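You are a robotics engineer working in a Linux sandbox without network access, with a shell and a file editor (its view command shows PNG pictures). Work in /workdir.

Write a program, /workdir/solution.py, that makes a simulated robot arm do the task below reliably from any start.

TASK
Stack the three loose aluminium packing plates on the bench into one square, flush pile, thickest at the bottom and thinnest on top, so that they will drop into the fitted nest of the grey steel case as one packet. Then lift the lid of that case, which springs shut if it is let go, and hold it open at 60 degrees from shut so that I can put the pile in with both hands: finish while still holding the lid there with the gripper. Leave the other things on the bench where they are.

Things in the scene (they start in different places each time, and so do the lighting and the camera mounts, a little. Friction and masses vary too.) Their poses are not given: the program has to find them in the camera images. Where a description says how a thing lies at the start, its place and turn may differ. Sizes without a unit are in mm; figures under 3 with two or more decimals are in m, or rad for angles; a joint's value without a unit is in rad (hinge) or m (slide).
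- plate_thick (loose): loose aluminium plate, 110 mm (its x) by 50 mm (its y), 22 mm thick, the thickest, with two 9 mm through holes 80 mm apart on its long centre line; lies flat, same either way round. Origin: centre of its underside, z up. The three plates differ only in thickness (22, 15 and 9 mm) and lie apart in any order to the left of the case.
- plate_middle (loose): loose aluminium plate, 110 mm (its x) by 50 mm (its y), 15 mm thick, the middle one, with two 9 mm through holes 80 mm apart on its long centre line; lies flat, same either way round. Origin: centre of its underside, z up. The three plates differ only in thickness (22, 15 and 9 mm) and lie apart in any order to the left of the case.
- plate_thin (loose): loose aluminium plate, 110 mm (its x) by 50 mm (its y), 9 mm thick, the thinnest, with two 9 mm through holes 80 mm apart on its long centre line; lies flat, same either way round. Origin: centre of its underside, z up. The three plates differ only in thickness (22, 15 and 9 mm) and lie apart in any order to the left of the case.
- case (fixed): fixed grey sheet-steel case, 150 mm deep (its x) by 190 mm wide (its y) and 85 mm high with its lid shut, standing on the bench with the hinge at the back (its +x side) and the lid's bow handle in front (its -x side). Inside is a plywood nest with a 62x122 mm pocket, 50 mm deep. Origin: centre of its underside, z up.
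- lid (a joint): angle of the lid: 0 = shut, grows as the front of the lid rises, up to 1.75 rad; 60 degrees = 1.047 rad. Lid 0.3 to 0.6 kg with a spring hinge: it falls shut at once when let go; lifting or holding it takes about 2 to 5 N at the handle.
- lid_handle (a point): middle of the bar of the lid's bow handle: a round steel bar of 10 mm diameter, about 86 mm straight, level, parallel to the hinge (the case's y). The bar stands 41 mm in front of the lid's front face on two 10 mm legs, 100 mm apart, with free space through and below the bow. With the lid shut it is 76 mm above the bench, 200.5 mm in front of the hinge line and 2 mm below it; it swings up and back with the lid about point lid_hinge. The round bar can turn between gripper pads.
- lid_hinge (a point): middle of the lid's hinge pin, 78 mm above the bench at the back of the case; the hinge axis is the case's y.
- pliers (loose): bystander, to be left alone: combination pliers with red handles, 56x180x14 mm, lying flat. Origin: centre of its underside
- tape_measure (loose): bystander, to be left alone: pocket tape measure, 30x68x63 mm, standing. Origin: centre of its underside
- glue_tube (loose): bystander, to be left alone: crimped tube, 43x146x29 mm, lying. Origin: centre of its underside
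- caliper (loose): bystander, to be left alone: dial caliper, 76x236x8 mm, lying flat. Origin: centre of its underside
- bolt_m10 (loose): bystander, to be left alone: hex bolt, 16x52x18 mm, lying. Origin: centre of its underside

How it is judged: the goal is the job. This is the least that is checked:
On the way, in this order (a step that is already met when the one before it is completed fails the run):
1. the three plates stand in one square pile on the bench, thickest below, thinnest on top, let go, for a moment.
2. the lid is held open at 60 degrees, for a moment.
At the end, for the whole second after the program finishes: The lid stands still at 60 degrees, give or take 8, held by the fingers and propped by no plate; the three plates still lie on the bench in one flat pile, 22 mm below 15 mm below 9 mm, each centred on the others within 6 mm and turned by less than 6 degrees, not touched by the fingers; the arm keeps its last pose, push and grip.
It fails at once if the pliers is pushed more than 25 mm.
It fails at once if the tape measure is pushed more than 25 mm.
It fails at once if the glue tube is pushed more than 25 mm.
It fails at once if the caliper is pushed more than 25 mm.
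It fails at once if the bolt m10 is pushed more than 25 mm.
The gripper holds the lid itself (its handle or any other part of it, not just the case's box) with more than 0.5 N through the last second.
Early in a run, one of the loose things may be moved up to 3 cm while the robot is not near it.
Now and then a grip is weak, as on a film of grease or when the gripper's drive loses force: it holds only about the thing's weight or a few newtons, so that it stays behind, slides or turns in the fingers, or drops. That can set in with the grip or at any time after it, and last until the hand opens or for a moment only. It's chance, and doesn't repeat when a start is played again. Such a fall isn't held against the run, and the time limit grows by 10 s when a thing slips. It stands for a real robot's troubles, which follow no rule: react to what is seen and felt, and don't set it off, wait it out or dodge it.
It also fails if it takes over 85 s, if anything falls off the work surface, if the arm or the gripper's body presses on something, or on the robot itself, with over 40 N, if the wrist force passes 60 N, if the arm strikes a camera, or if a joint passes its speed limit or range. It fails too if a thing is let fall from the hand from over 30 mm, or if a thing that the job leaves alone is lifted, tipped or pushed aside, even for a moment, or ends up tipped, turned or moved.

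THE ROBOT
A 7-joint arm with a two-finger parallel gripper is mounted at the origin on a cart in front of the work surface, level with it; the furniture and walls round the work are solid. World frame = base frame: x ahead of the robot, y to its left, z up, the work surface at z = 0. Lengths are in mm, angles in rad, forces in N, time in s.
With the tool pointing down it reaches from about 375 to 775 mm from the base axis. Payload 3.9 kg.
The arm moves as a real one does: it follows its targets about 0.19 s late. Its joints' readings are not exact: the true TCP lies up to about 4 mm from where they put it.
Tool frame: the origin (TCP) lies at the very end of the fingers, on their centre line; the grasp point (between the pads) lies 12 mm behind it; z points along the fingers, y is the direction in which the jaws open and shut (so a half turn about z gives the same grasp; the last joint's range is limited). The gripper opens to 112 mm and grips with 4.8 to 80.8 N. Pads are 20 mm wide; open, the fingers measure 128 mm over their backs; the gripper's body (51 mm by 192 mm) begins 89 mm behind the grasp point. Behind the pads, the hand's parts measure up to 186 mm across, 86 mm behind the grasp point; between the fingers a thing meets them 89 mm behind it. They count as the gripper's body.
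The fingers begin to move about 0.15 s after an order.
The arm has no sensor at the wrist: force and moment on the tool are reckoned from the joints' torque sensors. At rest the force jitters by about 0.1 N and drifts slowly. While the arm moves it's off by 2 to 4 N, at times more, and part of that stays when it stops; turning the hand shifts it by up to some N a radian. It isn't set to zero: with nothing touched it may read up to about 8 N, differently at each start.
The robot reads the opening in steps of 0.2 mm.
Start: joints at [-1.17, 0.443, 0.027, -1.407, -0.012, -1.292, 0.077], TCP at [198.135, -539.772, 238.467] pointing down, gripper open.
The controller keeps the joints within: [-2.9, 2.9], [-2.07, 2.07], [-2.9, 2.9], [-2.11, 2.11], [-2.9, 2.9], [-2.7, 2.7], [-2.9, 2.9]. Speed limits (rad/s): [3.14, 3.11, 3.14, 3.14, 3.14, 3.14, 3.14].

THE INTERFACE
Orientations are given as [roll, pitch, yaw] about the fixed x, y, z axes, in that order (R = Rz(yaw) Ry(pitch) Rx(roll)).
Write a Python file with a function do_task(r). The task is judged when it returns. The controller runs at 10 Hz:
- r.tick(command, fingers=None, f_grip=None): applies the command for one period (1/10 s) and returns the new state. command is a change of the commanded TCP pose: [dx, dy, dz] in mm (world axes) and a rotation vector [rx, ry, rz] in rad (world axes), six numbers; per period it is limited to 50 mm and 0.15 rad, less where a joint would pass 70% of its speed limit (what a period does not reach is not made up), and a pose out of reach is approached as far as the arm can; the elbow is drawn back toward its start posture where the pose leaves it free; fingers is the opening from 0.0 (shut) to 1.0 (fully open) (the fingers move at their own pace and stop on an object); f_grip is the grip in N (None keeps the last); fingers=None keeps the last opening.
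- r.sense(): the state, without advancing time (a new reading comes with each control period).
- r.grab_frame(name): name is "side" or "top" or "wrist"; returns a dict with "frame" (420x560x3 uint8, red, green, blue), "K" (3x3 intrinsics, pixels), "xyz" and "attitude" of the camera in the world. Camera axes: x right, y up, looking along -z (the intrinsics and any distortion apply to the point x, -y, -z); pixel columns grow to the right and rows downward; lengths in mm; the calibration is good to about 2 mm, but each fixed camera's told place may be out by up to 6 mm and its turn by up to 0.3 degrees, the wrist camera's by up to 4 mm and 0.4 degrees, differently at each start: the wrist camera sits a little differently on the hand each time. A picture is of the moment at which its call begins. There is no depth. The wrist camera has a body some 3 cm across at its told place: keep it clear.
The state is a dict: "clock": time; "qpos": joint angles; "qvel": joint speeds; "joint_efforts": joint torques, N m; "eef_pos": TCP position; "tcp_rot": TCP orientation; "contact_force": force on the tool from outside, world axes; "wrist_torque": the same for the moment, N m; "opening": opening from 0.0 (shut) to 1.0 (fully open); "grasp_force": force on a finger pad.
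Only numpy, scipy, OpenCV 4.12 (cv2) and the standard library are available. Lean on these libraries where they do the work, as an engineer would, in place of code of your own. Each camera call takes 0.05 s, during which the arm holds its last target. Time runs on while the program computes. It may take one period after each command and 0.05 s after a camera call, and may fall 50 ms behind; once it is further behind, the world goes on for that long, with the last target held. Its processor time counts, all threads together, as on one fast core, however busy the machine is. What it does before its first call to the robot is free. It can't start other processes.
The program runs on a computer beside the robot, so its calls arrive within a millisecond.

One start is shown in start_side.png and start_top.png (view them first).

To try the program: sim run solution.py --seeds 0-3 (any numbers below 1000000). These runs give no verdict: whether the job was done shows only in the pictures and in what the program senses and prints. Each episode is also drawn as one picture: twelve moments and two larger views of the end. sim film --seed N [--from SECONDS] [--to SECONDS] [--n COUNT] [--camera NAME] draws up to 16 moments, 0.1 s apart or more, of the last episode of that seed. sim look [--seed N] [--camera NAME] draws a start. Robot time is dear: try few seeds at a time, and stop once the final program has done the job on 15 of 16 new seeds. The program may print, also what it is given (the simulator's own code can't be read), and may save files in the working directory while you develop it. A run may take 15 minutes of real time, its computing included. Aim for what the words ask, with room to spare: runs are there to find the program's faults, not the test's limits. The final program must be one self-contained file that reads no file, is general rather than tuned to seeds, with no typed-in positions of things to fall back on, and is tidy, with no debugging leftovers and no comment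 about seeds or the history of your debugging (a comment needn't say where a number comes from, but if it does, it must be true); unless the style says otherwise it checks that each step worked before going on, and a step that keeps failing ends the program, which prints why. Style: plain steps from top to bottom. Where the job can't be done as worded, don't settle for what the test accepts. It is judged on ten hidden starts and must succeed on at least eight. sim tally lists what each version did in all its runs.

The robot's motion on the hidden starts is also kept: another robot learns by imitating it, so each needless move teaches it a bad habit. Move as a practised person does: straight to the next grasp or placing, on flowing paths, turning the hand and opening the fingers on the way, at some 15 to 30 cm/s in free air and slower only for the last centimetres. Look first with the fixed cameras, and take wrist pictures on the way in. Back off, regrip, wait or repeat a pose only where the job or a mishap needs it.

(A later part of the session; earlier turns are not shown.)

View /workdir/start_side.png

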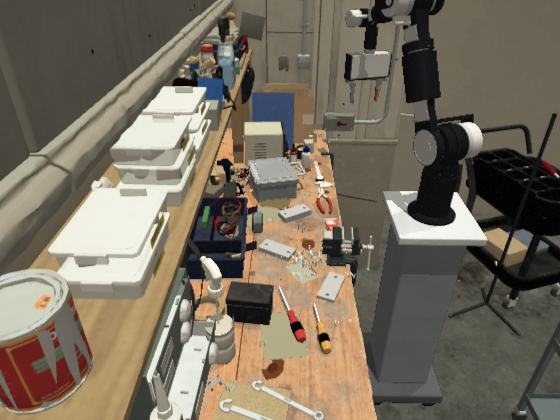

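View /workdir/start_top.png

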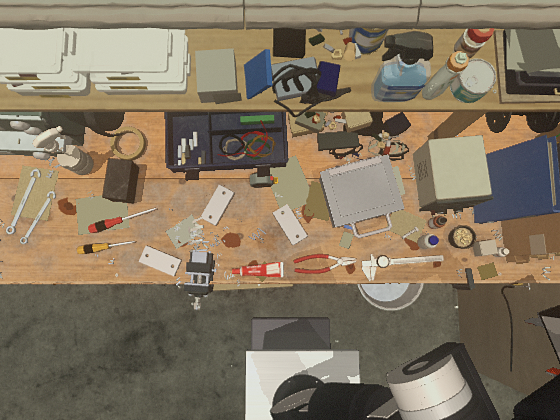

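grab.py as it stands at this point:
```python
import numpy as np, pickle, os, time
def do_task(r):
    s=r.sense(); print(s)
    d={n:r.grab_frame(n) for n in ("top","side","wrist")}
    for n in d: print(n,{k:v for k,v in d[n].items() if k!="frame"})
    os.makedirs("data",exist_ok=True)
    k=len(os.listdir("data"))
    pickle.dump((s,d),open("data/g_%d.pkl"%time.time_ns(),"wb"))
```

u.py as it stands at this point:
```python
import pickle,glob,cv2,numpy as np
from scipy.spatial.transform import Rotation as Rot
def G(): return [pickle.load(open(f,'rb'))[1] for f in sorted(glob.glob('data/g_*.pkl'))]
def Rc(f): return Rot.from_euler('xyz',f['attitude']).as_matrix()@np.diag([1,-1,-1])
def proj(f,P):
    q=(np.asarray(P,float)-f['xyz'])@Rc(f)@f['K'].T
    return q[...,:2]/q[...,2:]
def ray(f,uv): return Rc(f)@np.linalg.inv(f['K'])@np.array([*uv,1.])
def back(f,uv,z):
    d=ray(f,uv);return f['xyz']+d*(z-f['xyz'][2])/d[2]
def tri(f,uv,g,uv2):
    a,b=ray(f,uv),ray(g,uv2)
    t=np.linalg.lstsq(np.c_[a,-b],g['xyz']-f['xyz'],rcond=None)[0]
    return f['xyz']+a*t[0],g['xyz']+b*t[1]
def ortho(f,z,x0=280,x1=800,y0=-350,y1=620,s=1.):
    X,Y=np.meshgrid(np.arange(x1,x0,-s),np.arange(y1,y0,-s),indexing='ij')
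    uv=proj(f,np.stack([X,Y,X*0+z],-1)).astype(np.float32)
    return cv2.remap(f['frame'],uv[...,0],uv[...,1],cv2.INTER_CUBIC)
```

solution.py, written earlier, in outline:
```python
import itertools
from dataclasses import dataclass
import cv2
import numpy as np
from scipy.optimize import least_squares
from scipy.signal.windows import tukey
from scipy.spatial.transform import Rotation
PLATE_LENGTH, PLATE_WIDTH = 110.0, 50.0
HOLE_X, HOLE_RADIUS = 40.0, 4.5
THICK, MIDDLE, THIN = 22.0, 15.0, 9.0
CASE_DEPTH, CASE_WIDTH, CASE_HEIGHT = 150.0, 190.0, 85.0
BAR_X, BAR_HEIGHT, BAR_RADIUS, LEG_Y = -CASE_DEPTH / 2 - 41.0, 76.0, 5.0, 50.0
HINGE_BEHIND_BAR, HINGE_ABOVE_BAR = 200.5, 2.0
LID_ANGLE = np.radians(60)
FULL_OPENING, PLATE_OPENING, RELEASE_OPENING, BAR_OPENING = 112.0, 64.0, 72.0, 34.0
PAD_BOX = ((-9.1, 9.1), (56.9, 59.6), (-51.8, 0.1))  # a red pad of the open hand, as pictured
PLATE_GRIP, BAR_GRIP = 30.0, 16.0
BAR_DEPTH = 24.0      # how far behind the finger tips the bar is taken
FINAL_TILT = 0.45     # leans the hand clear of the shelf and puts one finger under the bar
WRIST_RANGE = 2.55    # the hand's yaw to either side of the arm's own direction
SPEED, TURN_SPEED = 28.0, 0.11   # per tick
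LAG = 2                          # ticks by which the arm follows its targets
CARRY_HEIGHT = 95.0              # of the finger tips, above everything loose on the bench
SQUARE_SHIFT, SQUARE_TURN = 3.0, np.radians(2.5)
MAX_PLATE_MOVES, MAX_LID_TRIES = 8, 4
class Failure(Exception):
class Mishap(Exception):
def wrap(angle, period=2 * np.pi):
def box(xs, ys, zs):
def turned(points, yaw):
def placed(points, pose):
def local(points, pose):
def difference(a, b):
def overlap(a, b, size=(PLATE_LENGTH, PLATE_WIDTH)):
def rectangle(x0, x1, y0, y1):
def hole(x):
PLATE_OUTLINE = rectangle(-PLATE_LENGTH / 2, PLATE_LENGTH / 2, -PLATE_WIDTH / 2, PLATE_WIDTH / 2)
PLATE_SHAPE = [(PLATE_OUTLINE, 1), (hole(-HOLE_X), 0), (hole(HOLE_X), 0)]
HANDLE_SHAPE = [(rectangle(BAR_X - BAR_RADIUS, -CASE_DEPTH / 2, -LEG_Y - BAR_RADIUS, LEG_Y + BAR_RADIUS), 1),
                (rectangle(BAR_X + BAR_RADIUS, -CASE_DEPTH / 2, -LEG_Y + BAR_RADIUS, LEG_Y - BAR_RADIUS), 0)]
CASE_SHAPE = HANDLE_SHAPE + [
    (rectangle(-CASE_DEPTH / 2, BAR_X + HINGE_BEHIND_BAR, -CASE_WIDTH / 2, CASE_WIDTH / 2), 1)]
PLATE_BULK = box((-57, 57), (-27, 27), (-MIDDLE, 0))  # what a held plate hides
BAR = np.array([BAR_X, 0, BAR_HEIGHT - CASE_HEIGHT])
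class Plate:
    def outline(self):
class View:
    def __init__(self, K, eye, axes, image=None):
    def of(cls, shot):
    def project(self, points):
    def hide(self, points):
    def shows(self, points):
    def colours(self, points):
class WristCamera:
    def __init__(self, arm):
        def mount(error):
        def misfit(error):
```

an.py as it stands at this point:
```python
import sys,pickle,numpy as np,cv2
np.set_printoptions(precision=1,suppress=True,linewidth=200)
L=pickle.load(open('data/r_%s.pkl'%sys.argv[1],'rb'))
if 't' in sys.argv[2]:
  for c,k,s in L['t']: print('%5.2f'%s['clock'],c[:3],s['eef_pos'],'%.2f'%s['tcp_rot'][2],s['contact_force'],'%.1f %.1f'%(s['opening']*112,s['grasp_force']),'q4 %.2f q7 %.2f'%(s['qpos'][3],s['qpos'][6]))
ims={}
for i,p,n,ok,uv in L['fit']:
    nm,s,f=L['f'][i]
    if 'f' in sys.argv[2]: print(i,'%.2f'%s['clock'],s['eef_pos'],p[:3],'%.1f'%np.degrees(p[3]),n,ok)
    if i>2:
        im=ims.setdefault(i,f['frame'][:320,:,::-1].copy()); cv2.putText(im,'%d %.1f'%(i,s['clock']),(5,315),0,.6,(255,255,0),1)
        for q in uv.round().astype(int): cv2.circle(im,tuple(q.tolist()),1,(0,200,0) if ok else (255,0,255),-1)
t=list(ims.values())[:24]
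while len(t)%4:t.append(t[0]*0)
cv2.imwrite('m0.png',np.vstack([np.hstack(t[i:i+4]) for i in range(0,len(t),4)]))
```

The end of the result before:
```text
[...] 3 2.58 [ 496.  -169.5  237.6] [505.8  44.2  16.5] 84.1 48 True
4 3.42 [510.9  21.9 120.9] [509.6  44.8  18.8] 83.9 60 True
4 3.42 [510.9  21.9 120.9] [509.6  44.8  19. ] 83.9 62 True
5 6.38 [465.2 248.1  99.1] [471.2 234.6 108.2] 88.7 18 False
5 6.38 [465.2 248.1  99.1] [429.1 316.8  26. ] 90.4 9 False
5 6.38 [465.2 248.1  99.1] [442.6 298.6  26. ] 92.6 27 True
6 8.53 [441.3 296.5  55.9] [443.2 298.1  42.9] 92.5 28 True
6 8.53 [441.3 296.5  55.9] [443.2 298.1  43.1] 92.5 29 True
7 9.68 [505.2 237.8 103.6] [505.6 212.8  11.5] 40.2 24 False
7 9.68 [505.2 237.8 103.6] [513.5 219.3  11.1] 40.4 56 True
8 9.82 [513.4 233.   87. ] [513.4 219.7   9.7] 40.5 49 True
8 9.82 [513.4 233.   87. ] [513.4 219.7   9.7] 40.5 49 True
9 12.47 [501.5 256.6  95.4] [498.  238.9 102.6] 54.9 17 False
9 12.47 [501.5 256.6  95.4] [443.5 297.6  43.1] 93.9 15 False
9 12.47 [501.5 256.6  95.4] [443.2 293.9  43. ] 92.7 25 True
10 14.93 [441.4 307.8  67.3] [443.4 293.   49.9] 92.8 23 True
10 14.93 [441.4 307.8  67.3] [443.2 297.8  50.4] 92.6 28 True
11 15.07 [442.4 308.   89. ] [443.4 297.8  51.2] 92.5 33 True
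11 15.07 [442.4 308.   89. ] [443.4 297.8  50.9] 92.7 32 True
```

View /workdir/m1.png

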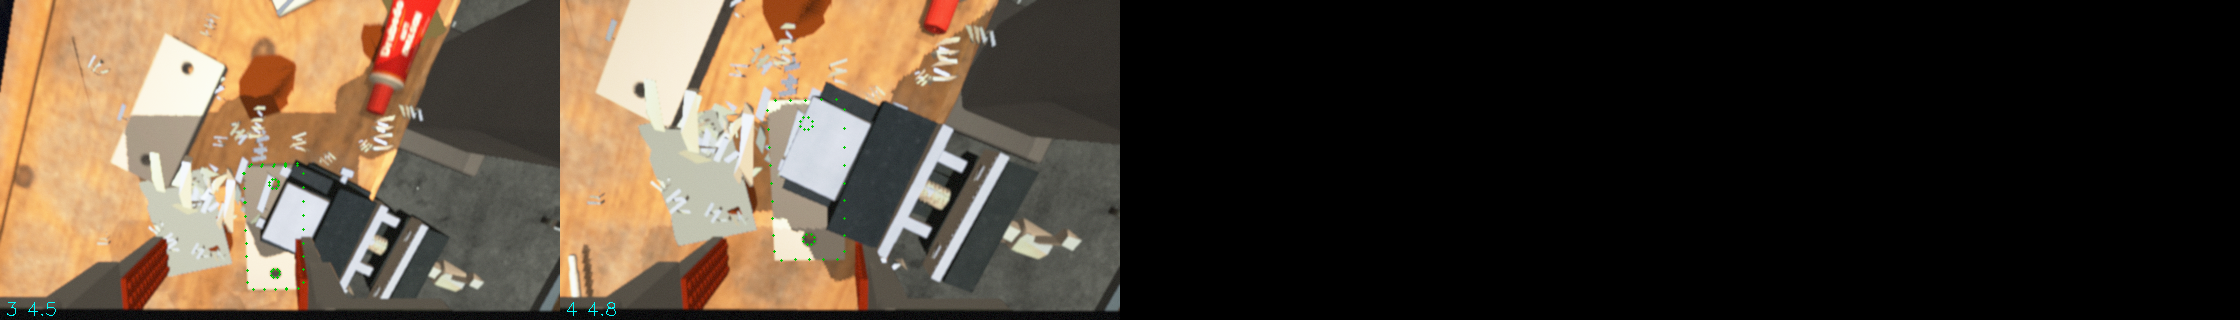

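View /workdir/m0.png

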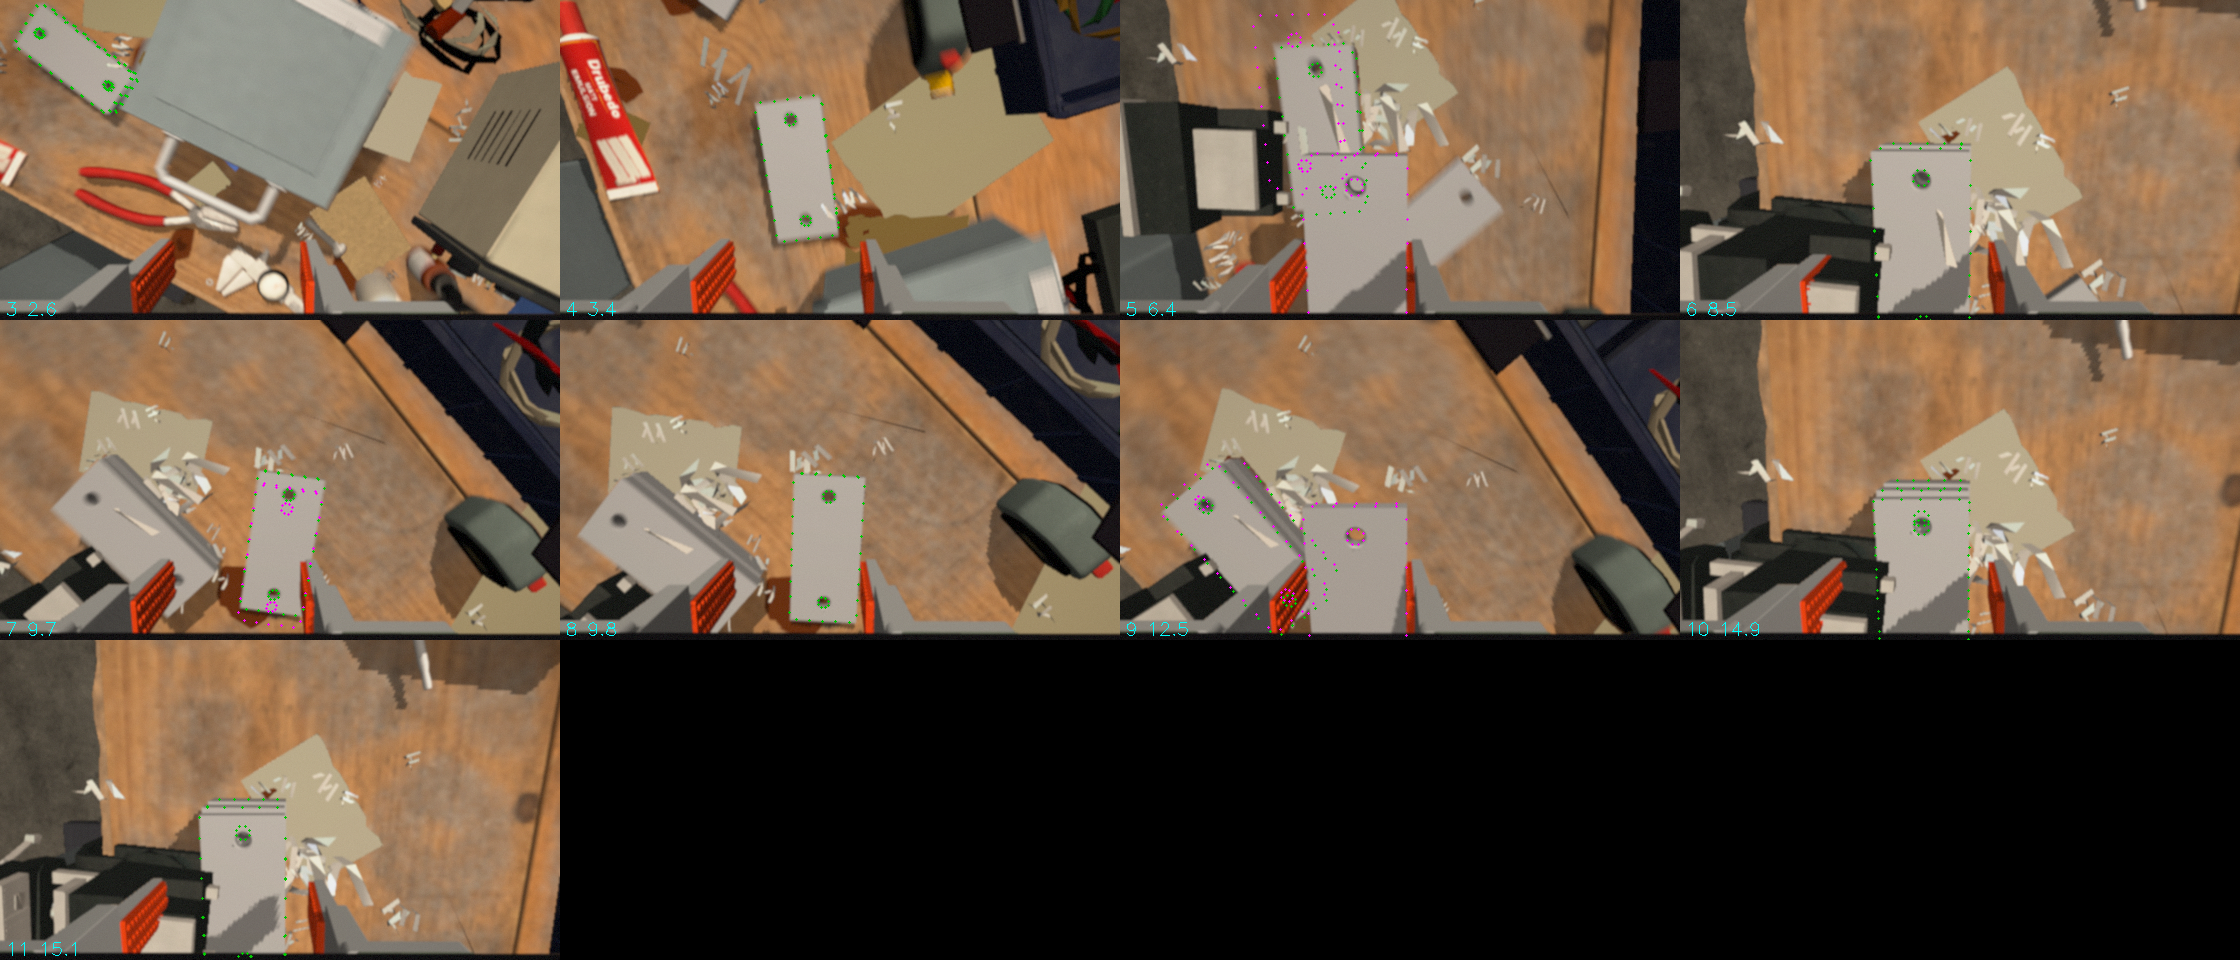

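```bash
cd /workdir; python3 an.py 90574 t | sed -n '34,50p;92,122p' | cut -c1-120
cat > z.py <<'E'
import sys,pickle,numpy as np,cv2
L=pickle.load(open('data/r_%s.pkl'%sys.argv[1],'rb')); out=[]
for a in sys.argv[2:]:
    fi,k=map(int,a.split(':'))
    i,p,n,ok,uv=[f for f in L['fit'] if f[0]==fi][k]
    c=np.clip(np.median(uv,0),[95,110],[465,230]).astype(int); o=c-[95,110]
    im=cv2.resize(L['f'][i][2]['frame'][o[1]:o[1]+220,o[0]:o[0]+190,::-1],None,fx=3.5,fy=3.5,interpolation=cv2.INTER_CUBIC)
    for q in (uv-o+.5)*3.5-.5: cv2.circle(im,tuple(q.round().astype(int).tolist()),1,(0,200,0),-1)
    out.append(im)
while len(out)%3: out.append(out[0]*0)
cv2.imwrite('m0.png',np.vstack([np.hstack(out[i:i+3]) for i in range(0,len(out),3)]))
E
python3 z.py 90574 4:1 5:0 6:1 8:1 9:0 11:0; sim film --seed 8 --from 4.9 --to 5.7 --n 6 --camera wrist;  sim film --seed 8 --from 4.9 --to 5.7 --n 6 --camera side
```

View /workdir/m0.png

View /workdir/pics/film_18_8.png

```text
 3.83 [ 0.   0.  -9.2] [510.5  47.   62.2] 1.47 [ 1.3  3.1 -1.2] 63.9 0.0 q4 -1.91 q7 -1.08
 3.92 [ 0.   0.  -9.5] [510.5  45.9  50.3] 1.47 [-1.3  4.8 -0.9] 63.9 0.0 q4 -1.91 q7 -1.08
 4.03 [ 0.   0.  -9.2] [510.2  45.3  39.5] 1.47 [-0.6  4.1 -0. ] 63.9 0.0 q4 -1.92 q7 -1.09
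 4.12 [ 0.   0.  -7.1] [510.   44.9  29.5] 1.47 [-0.9  4.   0.4] 63.9 0.0 q4 -1.92 q7 -1.09
 4.22 [ 0.   0.  -3.9] [509.9  44.4  20.9] 1.47 [-0.3  4.4  0.1] 63.9 0.0 q4 -1.92 q7 -1.09
 4.33 [ 0.   0.  -1.1] [510.   43.6  14.5] 1.47 [-0.2  2.7 -1.5] 63.9 0.0 q4 -1.92 q7 -1.09
 4.42 [0. 0. 0.] [509.1  43.9  10.6] 1.47 [ 0.5  3.1 -1.4] 63.9 0.0 q4 -1.92 q7 -1.10
 4.53 [0. 0. 0.] [507.7  43.9   8.7] 1.47 [ 0.9  4.7 -1. ] 61.3 0.0 q4 -1.92 q7 -1.11
 4.62 [0. 0. 0.] [506.9  43.9   8. ] 1.47 [ 0.8  3.6 -0.5] 50.4 0.0 q4 -1.92 q7 -1.11
 4.72 [0. 0. 0.] [507.6  44.    8.1] 1.47 [ 1.8  3.4 -2.8] 49.7 30.0 q4 -1.92 q7 -1.12
 4.83 [0. 0. 0.] [508.6  44.2   8.3] 1.47 [ 1.4  4.6 -3. ] 49.7 30.0 q4 -1.91 q7 -1.13
 4.92 [0.  0.  3.2] [509.   44.3   8.5] 1.47 [ 1.2  4.6 -2.9] 49.7 30.0 q4 -1.91 q7 -1.14
 5.03 [ 0.   0.  10.9] [510.   44.7   9.3] 1.46 [ 0.9  4.4 -3.6] 49.7 30.0 q4 -1.91 q7 -1.14
 5.12 [ 0.   0.  18.6] [508.5  44.8  12.2] 1.46 [-0.6  4.  -5.1] 49.7 30.0 q4 -1.90 q7 -1.15
 5.22 [ 0.   0.  21.8] [507.8  44.4  24.2] 1.46 [ 0.5  3.8 -5.2] 49.7 30.0 q4 -1.89 q7 -1.16
 5.33 [-0.1  3.1 18.6] [509.   44.5  42.5] 1.46 [-1.7  3.4 -4.8] 49.7 30.0 q4 -1.88 q7 -1.18
 5.42 [-0.4 11.  10.9] [509.8  45.9  61.8] 1.46 [-0.5  2.4 -2.3] 49.7 30.0 q4 -1.86 q7 -1.19
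 9.78 [  1.5  -0.9 -14.1] [510.8 233.9  92.2] 0.76 [-0.   3.8 -0.1] 63.9 0.0 q4 -1.61 q7 -0.33
 9.93 [ 1.8  0.7 -8.2] [515.  230.   75.5] 0.72 [-1.3  2.5 -0.3] 63.9 0.0 q4 -1.62 q7 -0.30
10.03 [ 2.7  1.2 -2.4] [516.6 226.5  66.4] 0.71 [-1.6  4.5 -1. ] 63.9 0.0 q4 -1.63 q7 -0.30
10.12 [ 2.8  1.1 -1.1] [518.3 224.7  59.9] 0.70 [0.9 3.3 0.5] 63.9 0.0 q4 -1.63 q7 -0.29
10.22 [ 1.8  0.6 -3.8] [517.8 225.8  54.8] 0.70 [1.3 2.1 1. ] 63.9 0.0 q4 -1.63 q7 -0.29
10.32 [ 0.6  0.2 -6.9] [520.  227.   51.5] 0.70 [ 1.8  3.2 -0.5] 63.9 0.0 q4 -1.62 q7 -0.29
10.43 [ 0.  0. -9.] [522.8 228.1  47.3] 0.70 [ 1.3  4.3 -2. ] 63.9 0.0 q4 -1.62 q7 -0.29
10.53 [ 0.   0.  -9.2] [525.2 229.2  41.2] 0.71 [ 1.3  3.9 -0.4] 63.9 0.0 q4 -1.62 q7 -0.29
10.62 [ 0.  0. -9.] [527.4 230.4  33.7] 0.71 [ 0.7  2.5 -1.3] 63.9 0.0 q4 -1.62 q7 -0.29
10.72 [ 0.   0.  -6.9] [526.6 230.   24.3] 0.71 [ 1.8  1.5 -2.3] 63.9 0.0 q4 -1.63 q7 -0.29
10.82 [ 0.   0.  -3.8] [525.6 229.5  15.7] 0.71 [ 1.1  3.4 -1.8] 63.9 0.0 q4 -1.64 q7 -0.28
10.93 [ 0.   0.  -1.1] [525.1 229.2   9.5] 0.71 [ 0.2  2.  -0.6] 63.9 0.0 q4 -1.64 q7 -0.28
11.03 [0. 0. 0.] [524.9 229.1   6. ] 0.71 [ 0.7  1.  -0.6] 63.9 0.0 q4 -1.64 q7 -0.28
11.12 [0. 0. 0.] [524.9 229.1   4.7] 0.71 [ 0.7  1.5 -0.9] 61.3 0.0 q4 -1.65 q7 -0.28
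11.22 [0. 0. 0.] [525.  229.1   4.3] 0.71 [ 0.4  1.6 -0.6] 50.4 0.0 q4 -1.65 q7 -0.28
11.32 [0. 0. 0.] [525.1 229.1   4.2] 0.71 [-1.2  1.3 10.4] 49.5 30.0 q4 -1.65 q7 -0.28
11.43 [0. 0. 0.] [525.3 229.1   4.2] 0.71 [-2.5  1.2 16.8] 49.5 30.0 q4 -1.65 q7 -0.28
11.53 [0.  0.  3.4] [525.1 229.1   3.5] 0.71 [1.8 1.4 1.9] 49.5 28.0 q4 -1.65 q7 -0.27
11.62 [ 0.   0.  11.5] [525.1 229.1   3.4] 0.71 [1.  1.4 0.8] 49.5 28.0 q4 -1.65 q7 -0.27
11.72 [ 0.   0.  19.6] [522.7 227.9   6.7] 0.71 [ 1.   1.7 -3.4] 49.5 28.0 q4 -1.65 q7 -0.27
11.82 [ 0.   0.  22.9] [520.3 226.7  19.3] 0.71 [ 0.9  1.6 -2.8] 49.5 30.0 q4 -1.64 q7 -0.27
11.93 [-1.   1.3 19.6] [521.8 227.4  39.1] 0.71 [ 1.6  3.3 -2.1] 49.5 30.0 q4 -1.63 q7 -0.27
12.03 [-3.7  4.6 11.5] [522.2 228.2  59.4] 0.71 [ 1.5  3.6 -1.1] 49.5 30.0 q4 -1.62 q7 -0.27
12.12 [-6.8  8.2  3.4] [521.  230.2  76.1] 0.74 [ 2.1  2.2 -1.2] 49.5 30.0 q4 -1.61 q7 -0.28
12.22 [-8.9 10.3  0. ] [518.3 234.6  87.1] 0.79 [ 0.7  2.  -1.1] 49.5 30.0 q4 -1.61 q7 -0.31
12.32 [-9.4 10.3  0. ] [515.3 242.8  93.5] 0.86 [ 2.   1.7 -2.5] 49.5 30.0 q4 -1.61 q7 -0.36
12.43 [-9.6 10.   0. ] [506.7 251.9  95.1] 0.96 [ 0.6  4.  -2.1] 49.5 30.0 q4 -1.63 q7 -0.42
12.57 [-9.8  9.5  0. ] [492.3 265.   95.8] 1.09 [ 1.9  2.7 -3.2] 49.5 30.0 q4 -1.65 q7 -0.51
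12.68 [-10.    8.7   0. ] [485.  272.1  95.8] 1.18 [ 1.2  2.4 -5.1] 49.5 30.0 q4 -1.66 q7 -0.57
12.78 [-9.9  7.7  0. ] [476.2 280.4  95.7] 1.28 [ 0.7  2.8 -1. ] 49.5 30.0 q4 -1.68 q7 -0.63
12.88 [-7.7  5.5  0. ] [466.7 288.8  95.8] 1.38 [ 0.5  5.9 -2. ] 49.5 30.0 q4 -1.70 q7 -0.70
picture: /workdir/pics/part_0_8.png
picture: /workdir/pics/part_1_8.png
```

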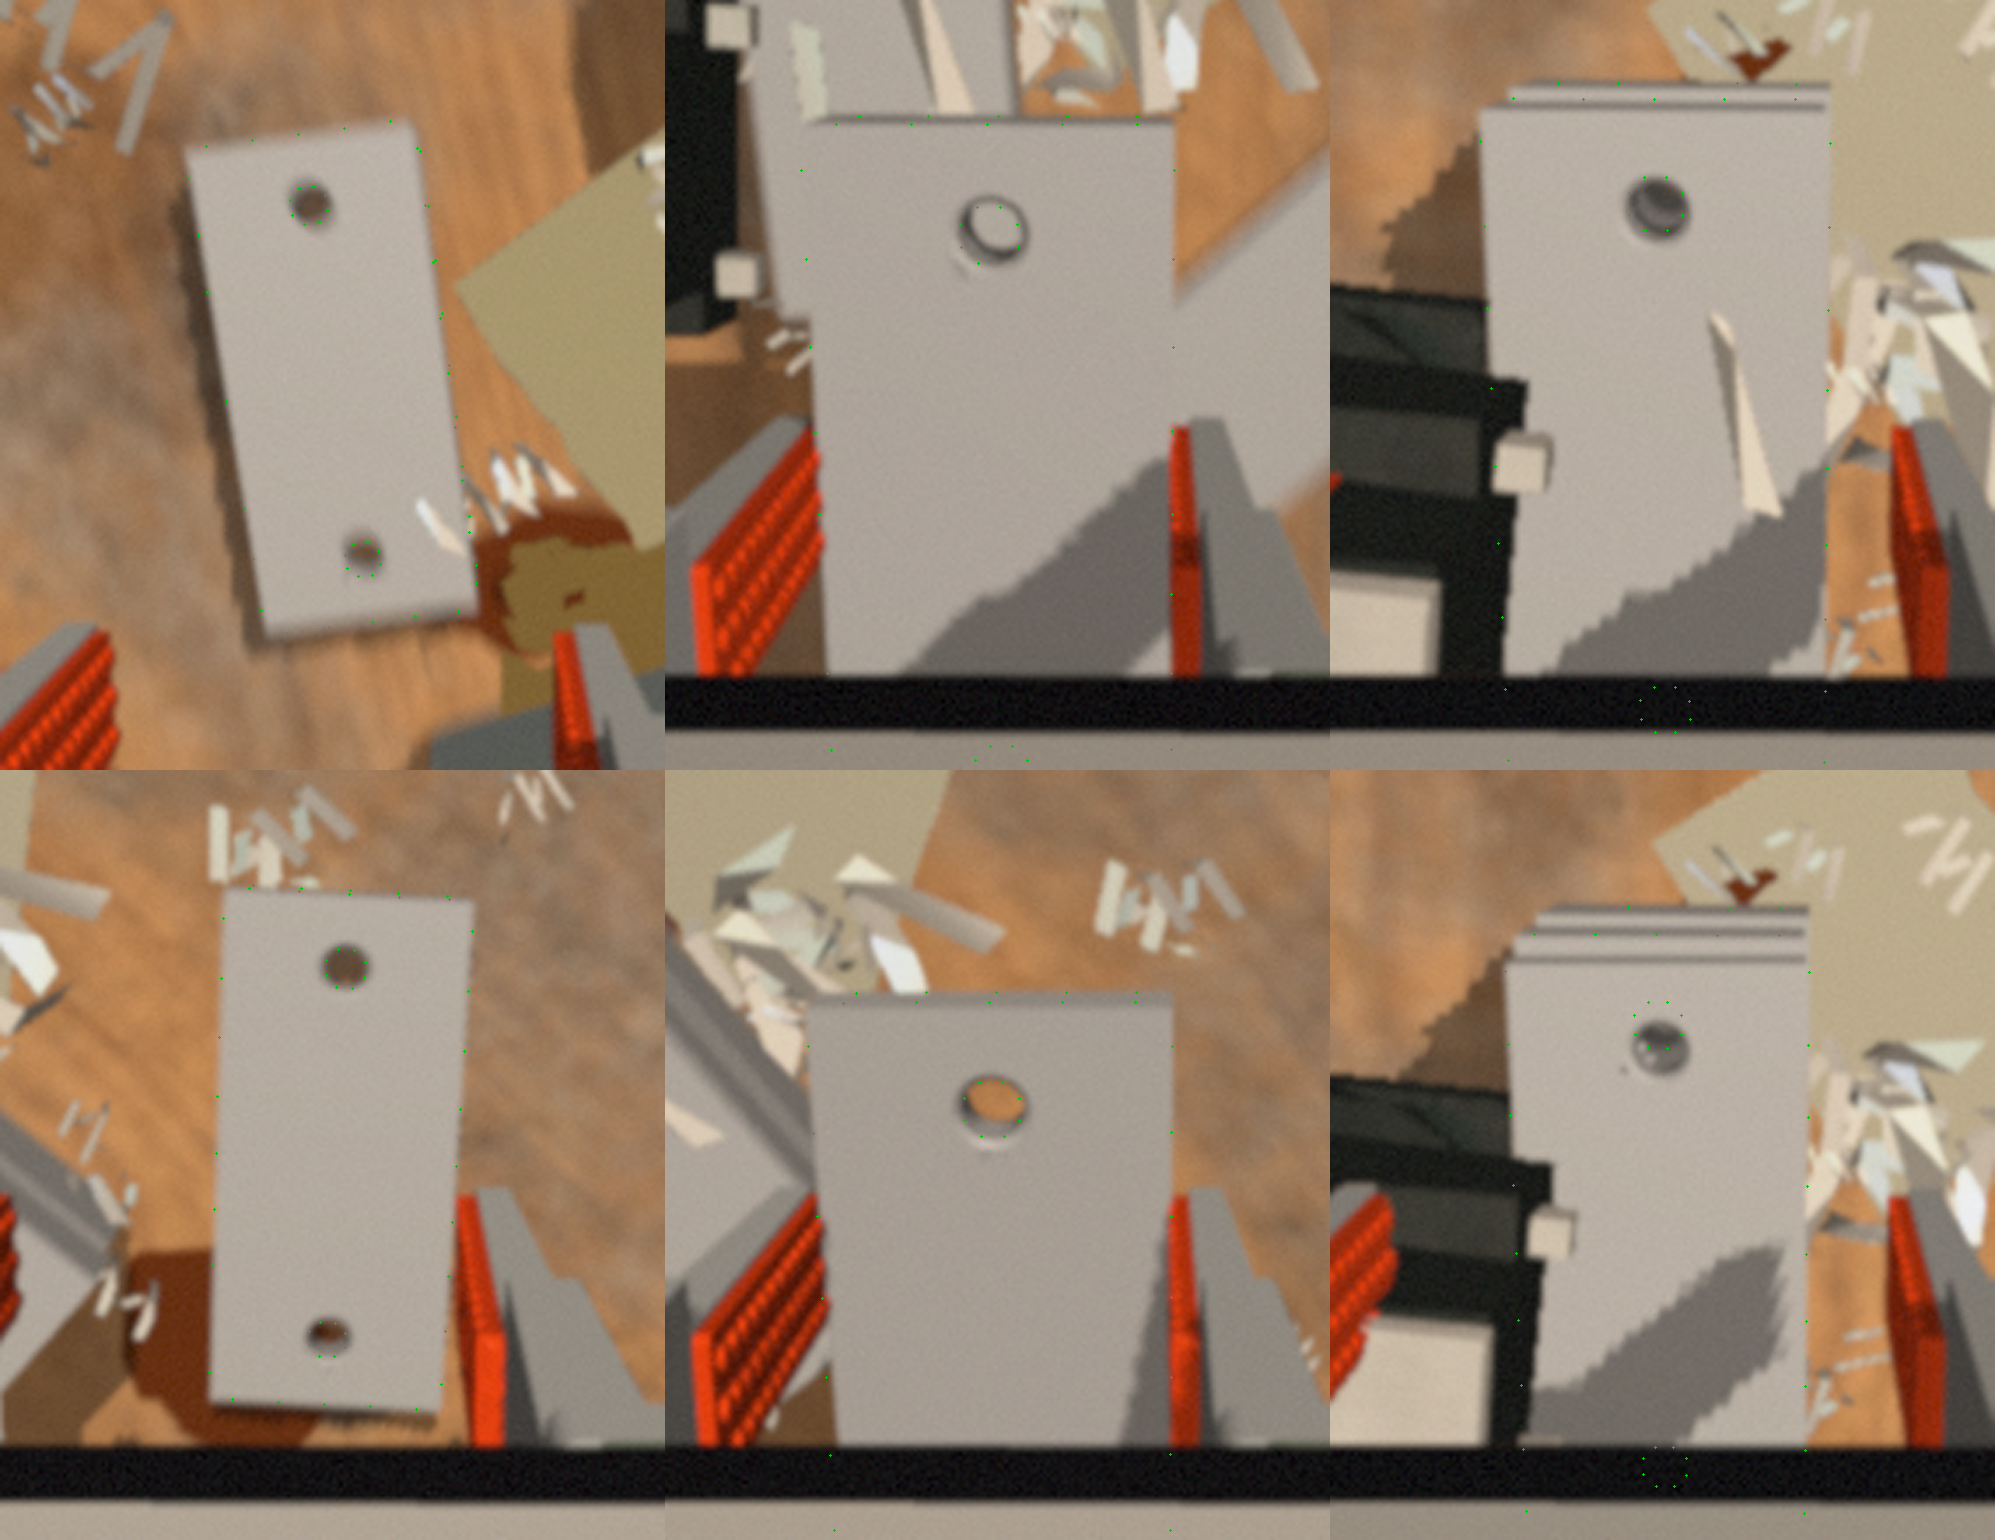

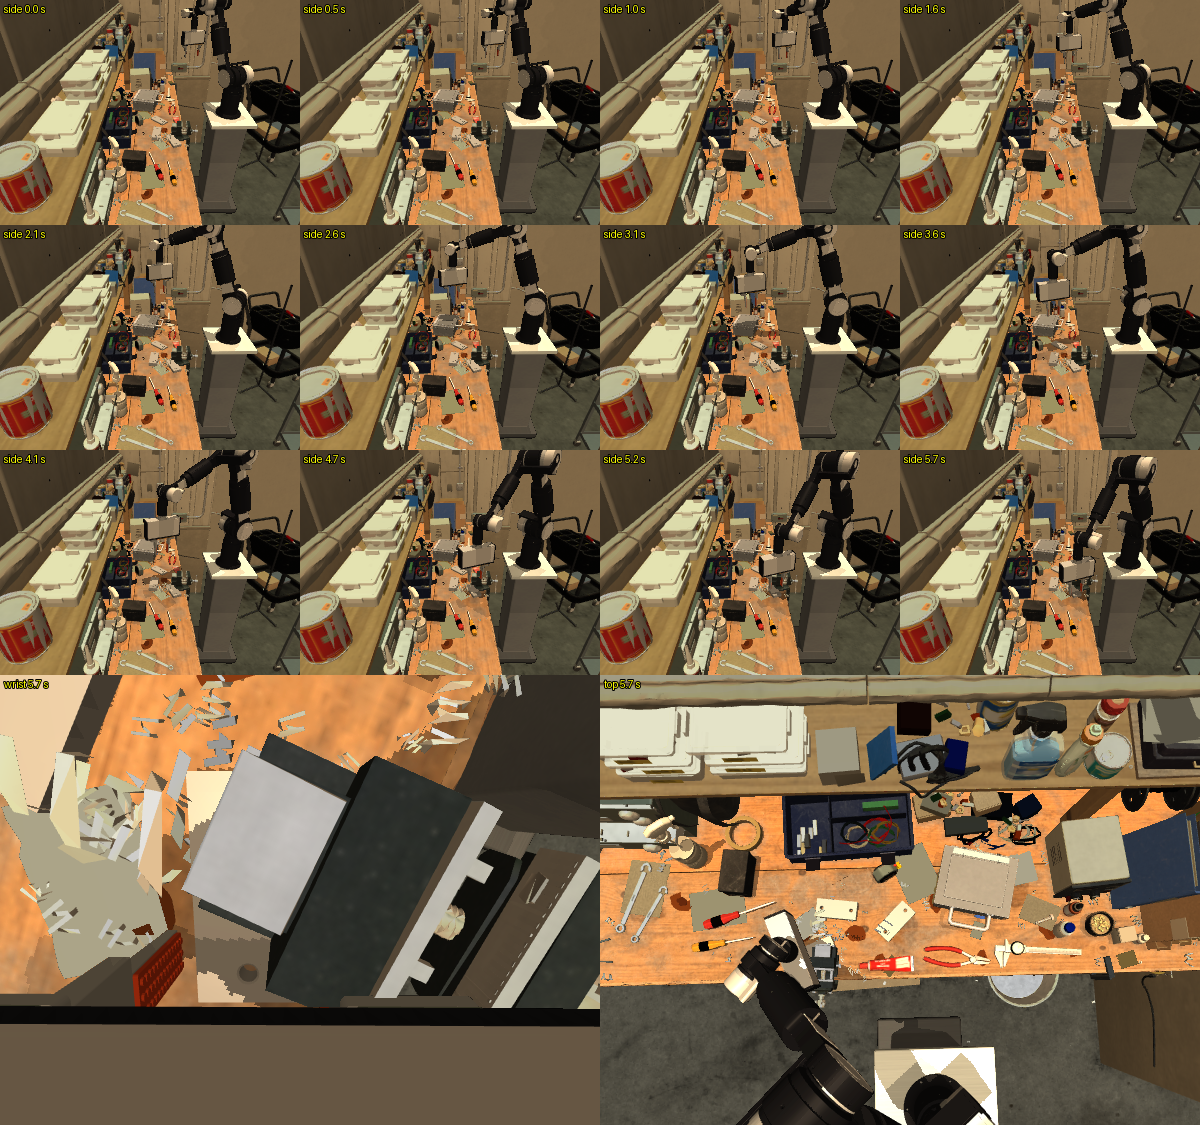

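```bash
cd /workdir; cat solution.py > ex.py; cat >> ex.py <<'E'
def do_task(r):
    import pickle
    np.set_printoptions(precision=2,suppress=True)
    a=Arm(r); cam=WristCamera(a); F=[]
    def run(snap=0):
        k=0
        while len(a.plan):
            a.tick();k+=1
            if snap and k%snap==0: s=a.state; F.append((s,r.grab_frame('wrist'),r.sense()))
    a.fingers=64
    a.travel(np.array([470,200,140.]),0.,200);run(); a.tick(6);F.append((a.state,r.grab_frame('wrist'),r.sense()))
    for p in ([470,20,140],[470,380,140],[560,230,140],[400,230,140],[560,230,140]):
        a.shift(np.array(p,float),0.);run(3)
    a.tick(6);F.append((a.state,r.grab_frame('wrist'),r.sense()))
    pickle.dump((F,cam.eye,cam.axes,cam.told_eye,cam.told_axes),open('data/rs.pkl','wb'))
    def probe(x,y,yaw,z0,z1):
        a.travel(np.array([x,y,z0+0.]),yaw,150);run();a.tick(4)
        f0=a.resting_force();t0=a.state['wrist_torque']
        while a.pose[2]>z1:
            a.step_to(a.pose-[0,0,1.3,0,0])
            if np.linalg.norm(a.state['contact_force']-f0)>7:
                print('hit',a.state['eef_pos'],a.state['contact_force']-f0,a.state['wrist_torque']-t0);break
        else: print('free',a.state['eef_pos'])
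        a.rise(150,6);run()
    a.fingers=0
    probe(378,283,0,125,90)
    probe(318,283,0,125,90)
    a.fingers=64
    probe(400,342,-1.18,25,5)
E
sim run ex.py --seeds 8
```

```text
seed 8: ran (25.1 s)
  peaks (forces smoothed over 0.04 s; joint_speed as a share of its limit): {'wrist_N': 30.0, 'joint_speed': 0.29}
  printed:
    free [378.05 282.66  92.94]
    hit [318.08 282.66 109.18] [-2.9   0.81 23.43] [-0.06  0.77 -0.06]
    hit [400.13 341.59  15.97] [-1.01  1.48 19.58] [-0.42  1.32 -0.08]
seed 8 drawn, picture: /workdir/pics/film_19_8.png
1 run
```

```bash
cd /workdir; sim run grab.py --seeds 12-35 > /dev/null
cat > v.py <<'E'
import u,pickle
from solution import *
np.set_printoptions(precision=1,suppress=True,linewidth=200)
out=[];ims=[]
for k,d in enumerate(u.G()):
    top,side=View.of(d['top']),View.of(d['side'])
    c=find_case(top); P=sort_by_thickness(find_plates(top,c),top,side)
    print(k,c[:2],round(c[3],2),'|',*[ '%s %d |'%(p.pose[:2],np.degrees(p.pose[3])%180) for p in P])
    out.append((c,[p.pose for p in P]))
    im=cv2.resize(d['side']['frame'][:,:,::-1],None,fx=2.5,fy=2.5,interpolation=cv2.INTER_CUBIC)
    for p in P: cv2.putText(im,str(int(p.thickness)),tuple((side.project(p.pose[:3])*2.5+[-8,3]).astype(int).tolist()),0,.4,(255,0,0),1)
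    cv2.putText(im,str(k),(590,500),0,.7,(0,255,255),2)
    if k>=12: ims.append(im[475:800,575:900])
pickle.dump(out,open('data/lay.pkl','wb'))
cv2.imwrite('m0.png',np.vstack([np.hstack(ims[i:i+6]) for i in range(0,24,6)]))
F,eye,axes,te,ta=pickle.load(open('data/rs.pkl','rb'))
for s,f,s2 in F:
    told=View.of(f); tool=told.axes@ta.T; tcp=told.eye-tool@te
    v=View(told.K,tcp+tool@eye,tool@axes,told.image); v.clear[265:]=0
    for p in (np.array([493.5,97.5,11,2.38]),np.array([526,257,24,1.465])):
        uv=v.project(p[:3])
        if not(70<uv[0]<490 and 40<uv[1]<230): continue
        o=fit(v,plate_edges(p,v.eye,p[2]-2),p,(4,4,4,.05))
        print(int(p[2]),tcp,tcp-s['eef_pos'],'v',(s2['eef_pos']-s['eef_pos'])/.05,uv,o.pose[:3]-p[:3],round(np.degrees(o.pose[3]),1),o.found)
E
python3 v.py
```

View /workdir/m0.png

```text
0 [ 580.9 -162.9] -0.4 | [459.4 365.2] 29 | [477.8  39.3] 84 | [554.  301.9] 39 |
1 [ 598.7 -159.9] -0.15 | [494.6 173.9] 4 | [412.2 381.4] 145 | [542.2 360.6] 64 |
2 [ 552.7 -152.6] -0.25 | [518.  300.9] 72 | [498.6 103.5] 94 | [451.7 428.1] 79 |
3 [ 591.3 -114. ] -0.21 | [522.6 127.8] 133 | [544.3 345.9] 20 | [433.6 402.7] 40 |
4 [ 550.7 -145.9] -0.15 | [446.7 339.2] 137 | [520.1 390.9] 130 | [510.7 224. ] 54 |
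5 [ 563.9 -210.6] 0.01 | [470.3 352.7] 166 | [593.4 288.8] 87 | [534.2 107.6] 98 |
6 [ 612.3 -164.2] 0.11 | [522.5 204.7] 138 | [409.  421.3] 102 | [493.9  55.3] 110 |
7 [ 582.3 -100.6] -0.16 | [420.9 410.2] 146 | [535.7 332.4] 53 | [494.2 111.1] 131 |
8 [ 574.7 -120.7] -0.22 | [508.8 246.8] 82 | [411.5 311.2] 111 | [490.2  92.3] 135 |
9 [ 597.8 -108. ] 0.37 | [511.5  94.4] 76 | [563.8 268.7] 40 | [486.2 396.1] 91 |
10 [ 587.3 -130. ] 0.04 | [546.2 271.1] 64 | [386.6 398.1] 101 | [494.6 119.4] 118 |
11 [ 574.7 -137. ] 0.09 | [429.  314.8] 91 | [499.5  39.3] 82 | [503.2 215.7] 40 |
12 [ 549.6 -166.2] 0.21 | [461.8 196. ] 110 | [464.4 416.8] 55 | [518.8  61.7] 15 |
13 [ 563.1 -151.6] -0.53 | [539.9  97.7] 125 | [383.6 356.3] 96 | [494.9 274.8] 57 |
14 [ 555.2 -146.9] -0.15 | [469.6 160.5] 172 | [581.4 244.5] 96 | [497.2 414.3] 152 |
15 [ 601.7 -151. ] -0.02 | [413.7 368.8] 163 | [523.   25.8] 174 | [533.9 426.8] 127 |
16 [ 567.8 -131.4] -0.01 | [539.2 193.6] 85 | [410.2 385.8] 74 | [544.3 408.3] 149 |
17 [579.  -79.5] 0.31 | [394.7 382. ] 80 | [470.5  86. ] 30 | [491.6 236.4] 164 |
18 [ 609.5 -156.3] 0.12 | [432.3 380.2] 165 | [596.4 248. ] 100 | [490.6 172.6] 42 |
19 [619.2 -90.3] 0.06 | [542.3 152.6] 82 | [460.5 434.1] 165 | [459.3 328.6] 170 |
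20 [ 539.9 -127.7] -0.17 | [565.9 374.6] 34 | [433.  257.5] 100 | [566.6 226.6] 32 |
21 [ 580.8 -182. ] -0.15 | [492.4 377.6] 107 | [390.6 359.2] 76 | [528.1 163.5] 40 |
22 [ 550.2 -116.7] 0.01 | [553.2 205.7] 30 | [495.2  63.7] 173 | [526.8 385.1] 108 |
23 [ 596.1 -117.9] 0.16 | [439.8 351.3] 77 | [491.9 139.3] 164 | [565.1 280.2] 12 |
24 [ 543.6 -109.7] -0.17 | [460.7 208.4] 115 | [415.9 343.4] 173 | [565.1 325.4] 106 |
25 [ 556.1 -133. ] 0.04 | [525.3 192.6] 38 | [426.6 392.5] 164 | [395.6 147.2] 103 |
26 [ 531.1 -107.2] 0.11 | [405.2 437.7] 117 | [465.3 230.4] 138 | [513.4 342.6] 130 |
27 [601.6 -92.9] -0.21 | [572.1 251. ] 45 | [455.6 326.6] 137 | [561.5 397.8] 13 |
28 [528.9 -12.4] 0.26 | [417.  355.3] 31 | [554.4 306.2] 156 | [481.6 203.2] 32 |
29 [ 563. -155.] -0.41 | [463.2 345.8] 21 | [488.4 121.4] 124 | [518.9 243.3] 149 |
30 [ 584.4 -134.5] 0.06 | [466.1 383.9] 33 | [577.2 322.9] 43 | [503.2  87.1] 8 |
31 [ 584. -153.] -0.27 | [527.  148.1] 5 | [413.9 279. ] 174 | [471.3 376.5] 19 |
32 [ 554.  -134.5] -0.09 | [539.7 272.4] 123 | [417.7 406.4] 109 | [468.7  73.1] 86 |
33 [ 562.8 -150.4] -0.2 | [490.1 317.9] 112 | [573.8 208.4] 67 | [474.2 131.3] 127 |
34 [ 530.9 -129.4] -0.09 | [447.1 182.8] 123 | [575.2 220.1] 104 | [495.5 339. ] 35 |
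35 [571.8 -85. ] 0.36 | [484.5 108.8] 131 | [512.  307.2] 39 | [421.7 464.3] 153 |
11 [468.2 198.4 139.6] [ 0. -0.  0.] v [7.7 4.4 4. ] [372.9 174. ] [-0.4 -0.7  0.4] 136.6 65
24 [468.2 198.4 139.6] [ 0. -0.  0.] v [7.7 4.4 4. ] [171.2 133.1] [-0.2 -0.8 -0.6] 83.9 57
11 [470.8 194.  140.3] [ 0. -0.  0.] v [ 21.7 -68.7  -0.4] [367.7 178. ] [-0.4 -1.   0.4] 136.5 64
24 [470.8 194.  140.3] [ 0. -0.  0.] v [ 21.7 -68.7  -0.4] [166.8 136.6] [-0.2 -0.9 -0.3] 83.9 57
11 [478.3 142.5 138. ] [0. 0. 0.] v [  15.2 -229.9    1.5] [304.8 186.4] [-0.7 -1.8  1.3] 136.4 63
24 [478.3 142.5 138. ] [0. 0. 0.] v [  15.2 -229.9    1.5] [ 99.1 145.2] [-0.6 -1.7 -0.6] 83.9 61
11 [478.1  71.  138.3] [ 0. -0.  0.] v [ -18.7 -211.4    1. ] [217.4 185.3] [-1.6 -2.2  0.6] 136.5 65
11 [471.5  24.6 140.2] [ 0. -0.  0.] v [54.1 88.6 27.9] [160.9 177.7] [-1.9 -1.3  0.2] 136.5 64
11 [490.2  80.1 142.4] [ 0.  0. -0.] v [ 57.2 253.1  -1. ] [230.2 200.5] [-1.2 -0.6  1.3] 136.5 61
11 [502.7 163.  142.4] [ 0. -0.  0.] v [ 14.5 279.5   0.4] [329.1 214.5] [-0.6 -0.1  1. ] 136.5 54
24 [502.7 163.  142.4] [ 0. -0.  0.] v [ 14.5 279.5   0.4] [131.1 179.1] [-0.5 -0.1 -0.1] 83.9 58
11 [500.6 252.1 142.5] [0. 0. 0.] v [-35.5 293.1   0.4] [435.4 211.8] [0.  0.6 1.3] 136.6 60
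24 [500.6 252.1 142.5] [0. 0. 0.] v [-35.5 293.1   0.4] [243.1 176. ] [0.1 0.1 0.4] 83.9 55
24 [483.4 340.2 142.4] [ 0. -0.  0.] v [-63.8 215.4  -1.2] [355.5 153.8] [0.8 0.5 1.1] 83.9 58
24 [472.6 376.9 140.9] [0. 0. 0.] v [ 58.  -63.6   0. ] [404.4 141.7] [ 1.4 -0.6 -0.1] 83.9 62
24 [508.4 327.8 140.8] [ 0. -0.  0.] v [ 137.  -215.     0.2] [338.1 186.7] [ 1.5 -1.6 -0.1] 83.9 59
11 [500.1 231.4 138. ] [0. 0. 0.] v [-229.4    7.7    5. ] [410.8 211.6] [-1.  -0.9  0.2] 136.6 59
24 [500.1 231.4 138. ] [0. 0. 0.] v [-229.4    7.7    5. ] [215.  174.7] [-0.8 -1.  -0.1] 83.6 57
11 [430.8 230.5 139.1] [0. 0. 0.] v [-163.9  -11.     4.9] [415.8 126.8] [-1.   0.   0.5] 136.5 69
24 [430.8 230.5 139.1] [0. 0. 0.] v [-163.9  -11.     4.9] [210.8  81.9] [-0.9 -0.6  0.5] 83.9 60
11 [406.2 230.2 141.4] [ 0. -0.  0.] v [104.   49.8  24.8] [417.7  96.4] [-0.   0.4  0.1] 136.5 68
24 [406.2 230.2 141.4] [ 0. -0.  0.] v [104.   49.8  24.8] [211.1  48.6] [ 0.3  0.1 -0.1] 83.9 61
11 [459.2 234.6 142.5] [ 0. -0.  0.] v [227.8   1.5  -0.7] [417.8 163.6] [ 0.6 -0.3  0.4] 136.5 65
24 [459.2 234.6 142.5] [ 0. -0.  0.] v [227.8   1.5  -0.7] [219.4 122.5] [ 0.9 -0.7 -0. ] 83.7 62
24 [528.9 233.3 141.9] [ 0. -0. -0.] v [169.8 -16.2  -5.8] [220.4 210.8] [ 0.5 -1.3 -1.2] 83.6 66
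```

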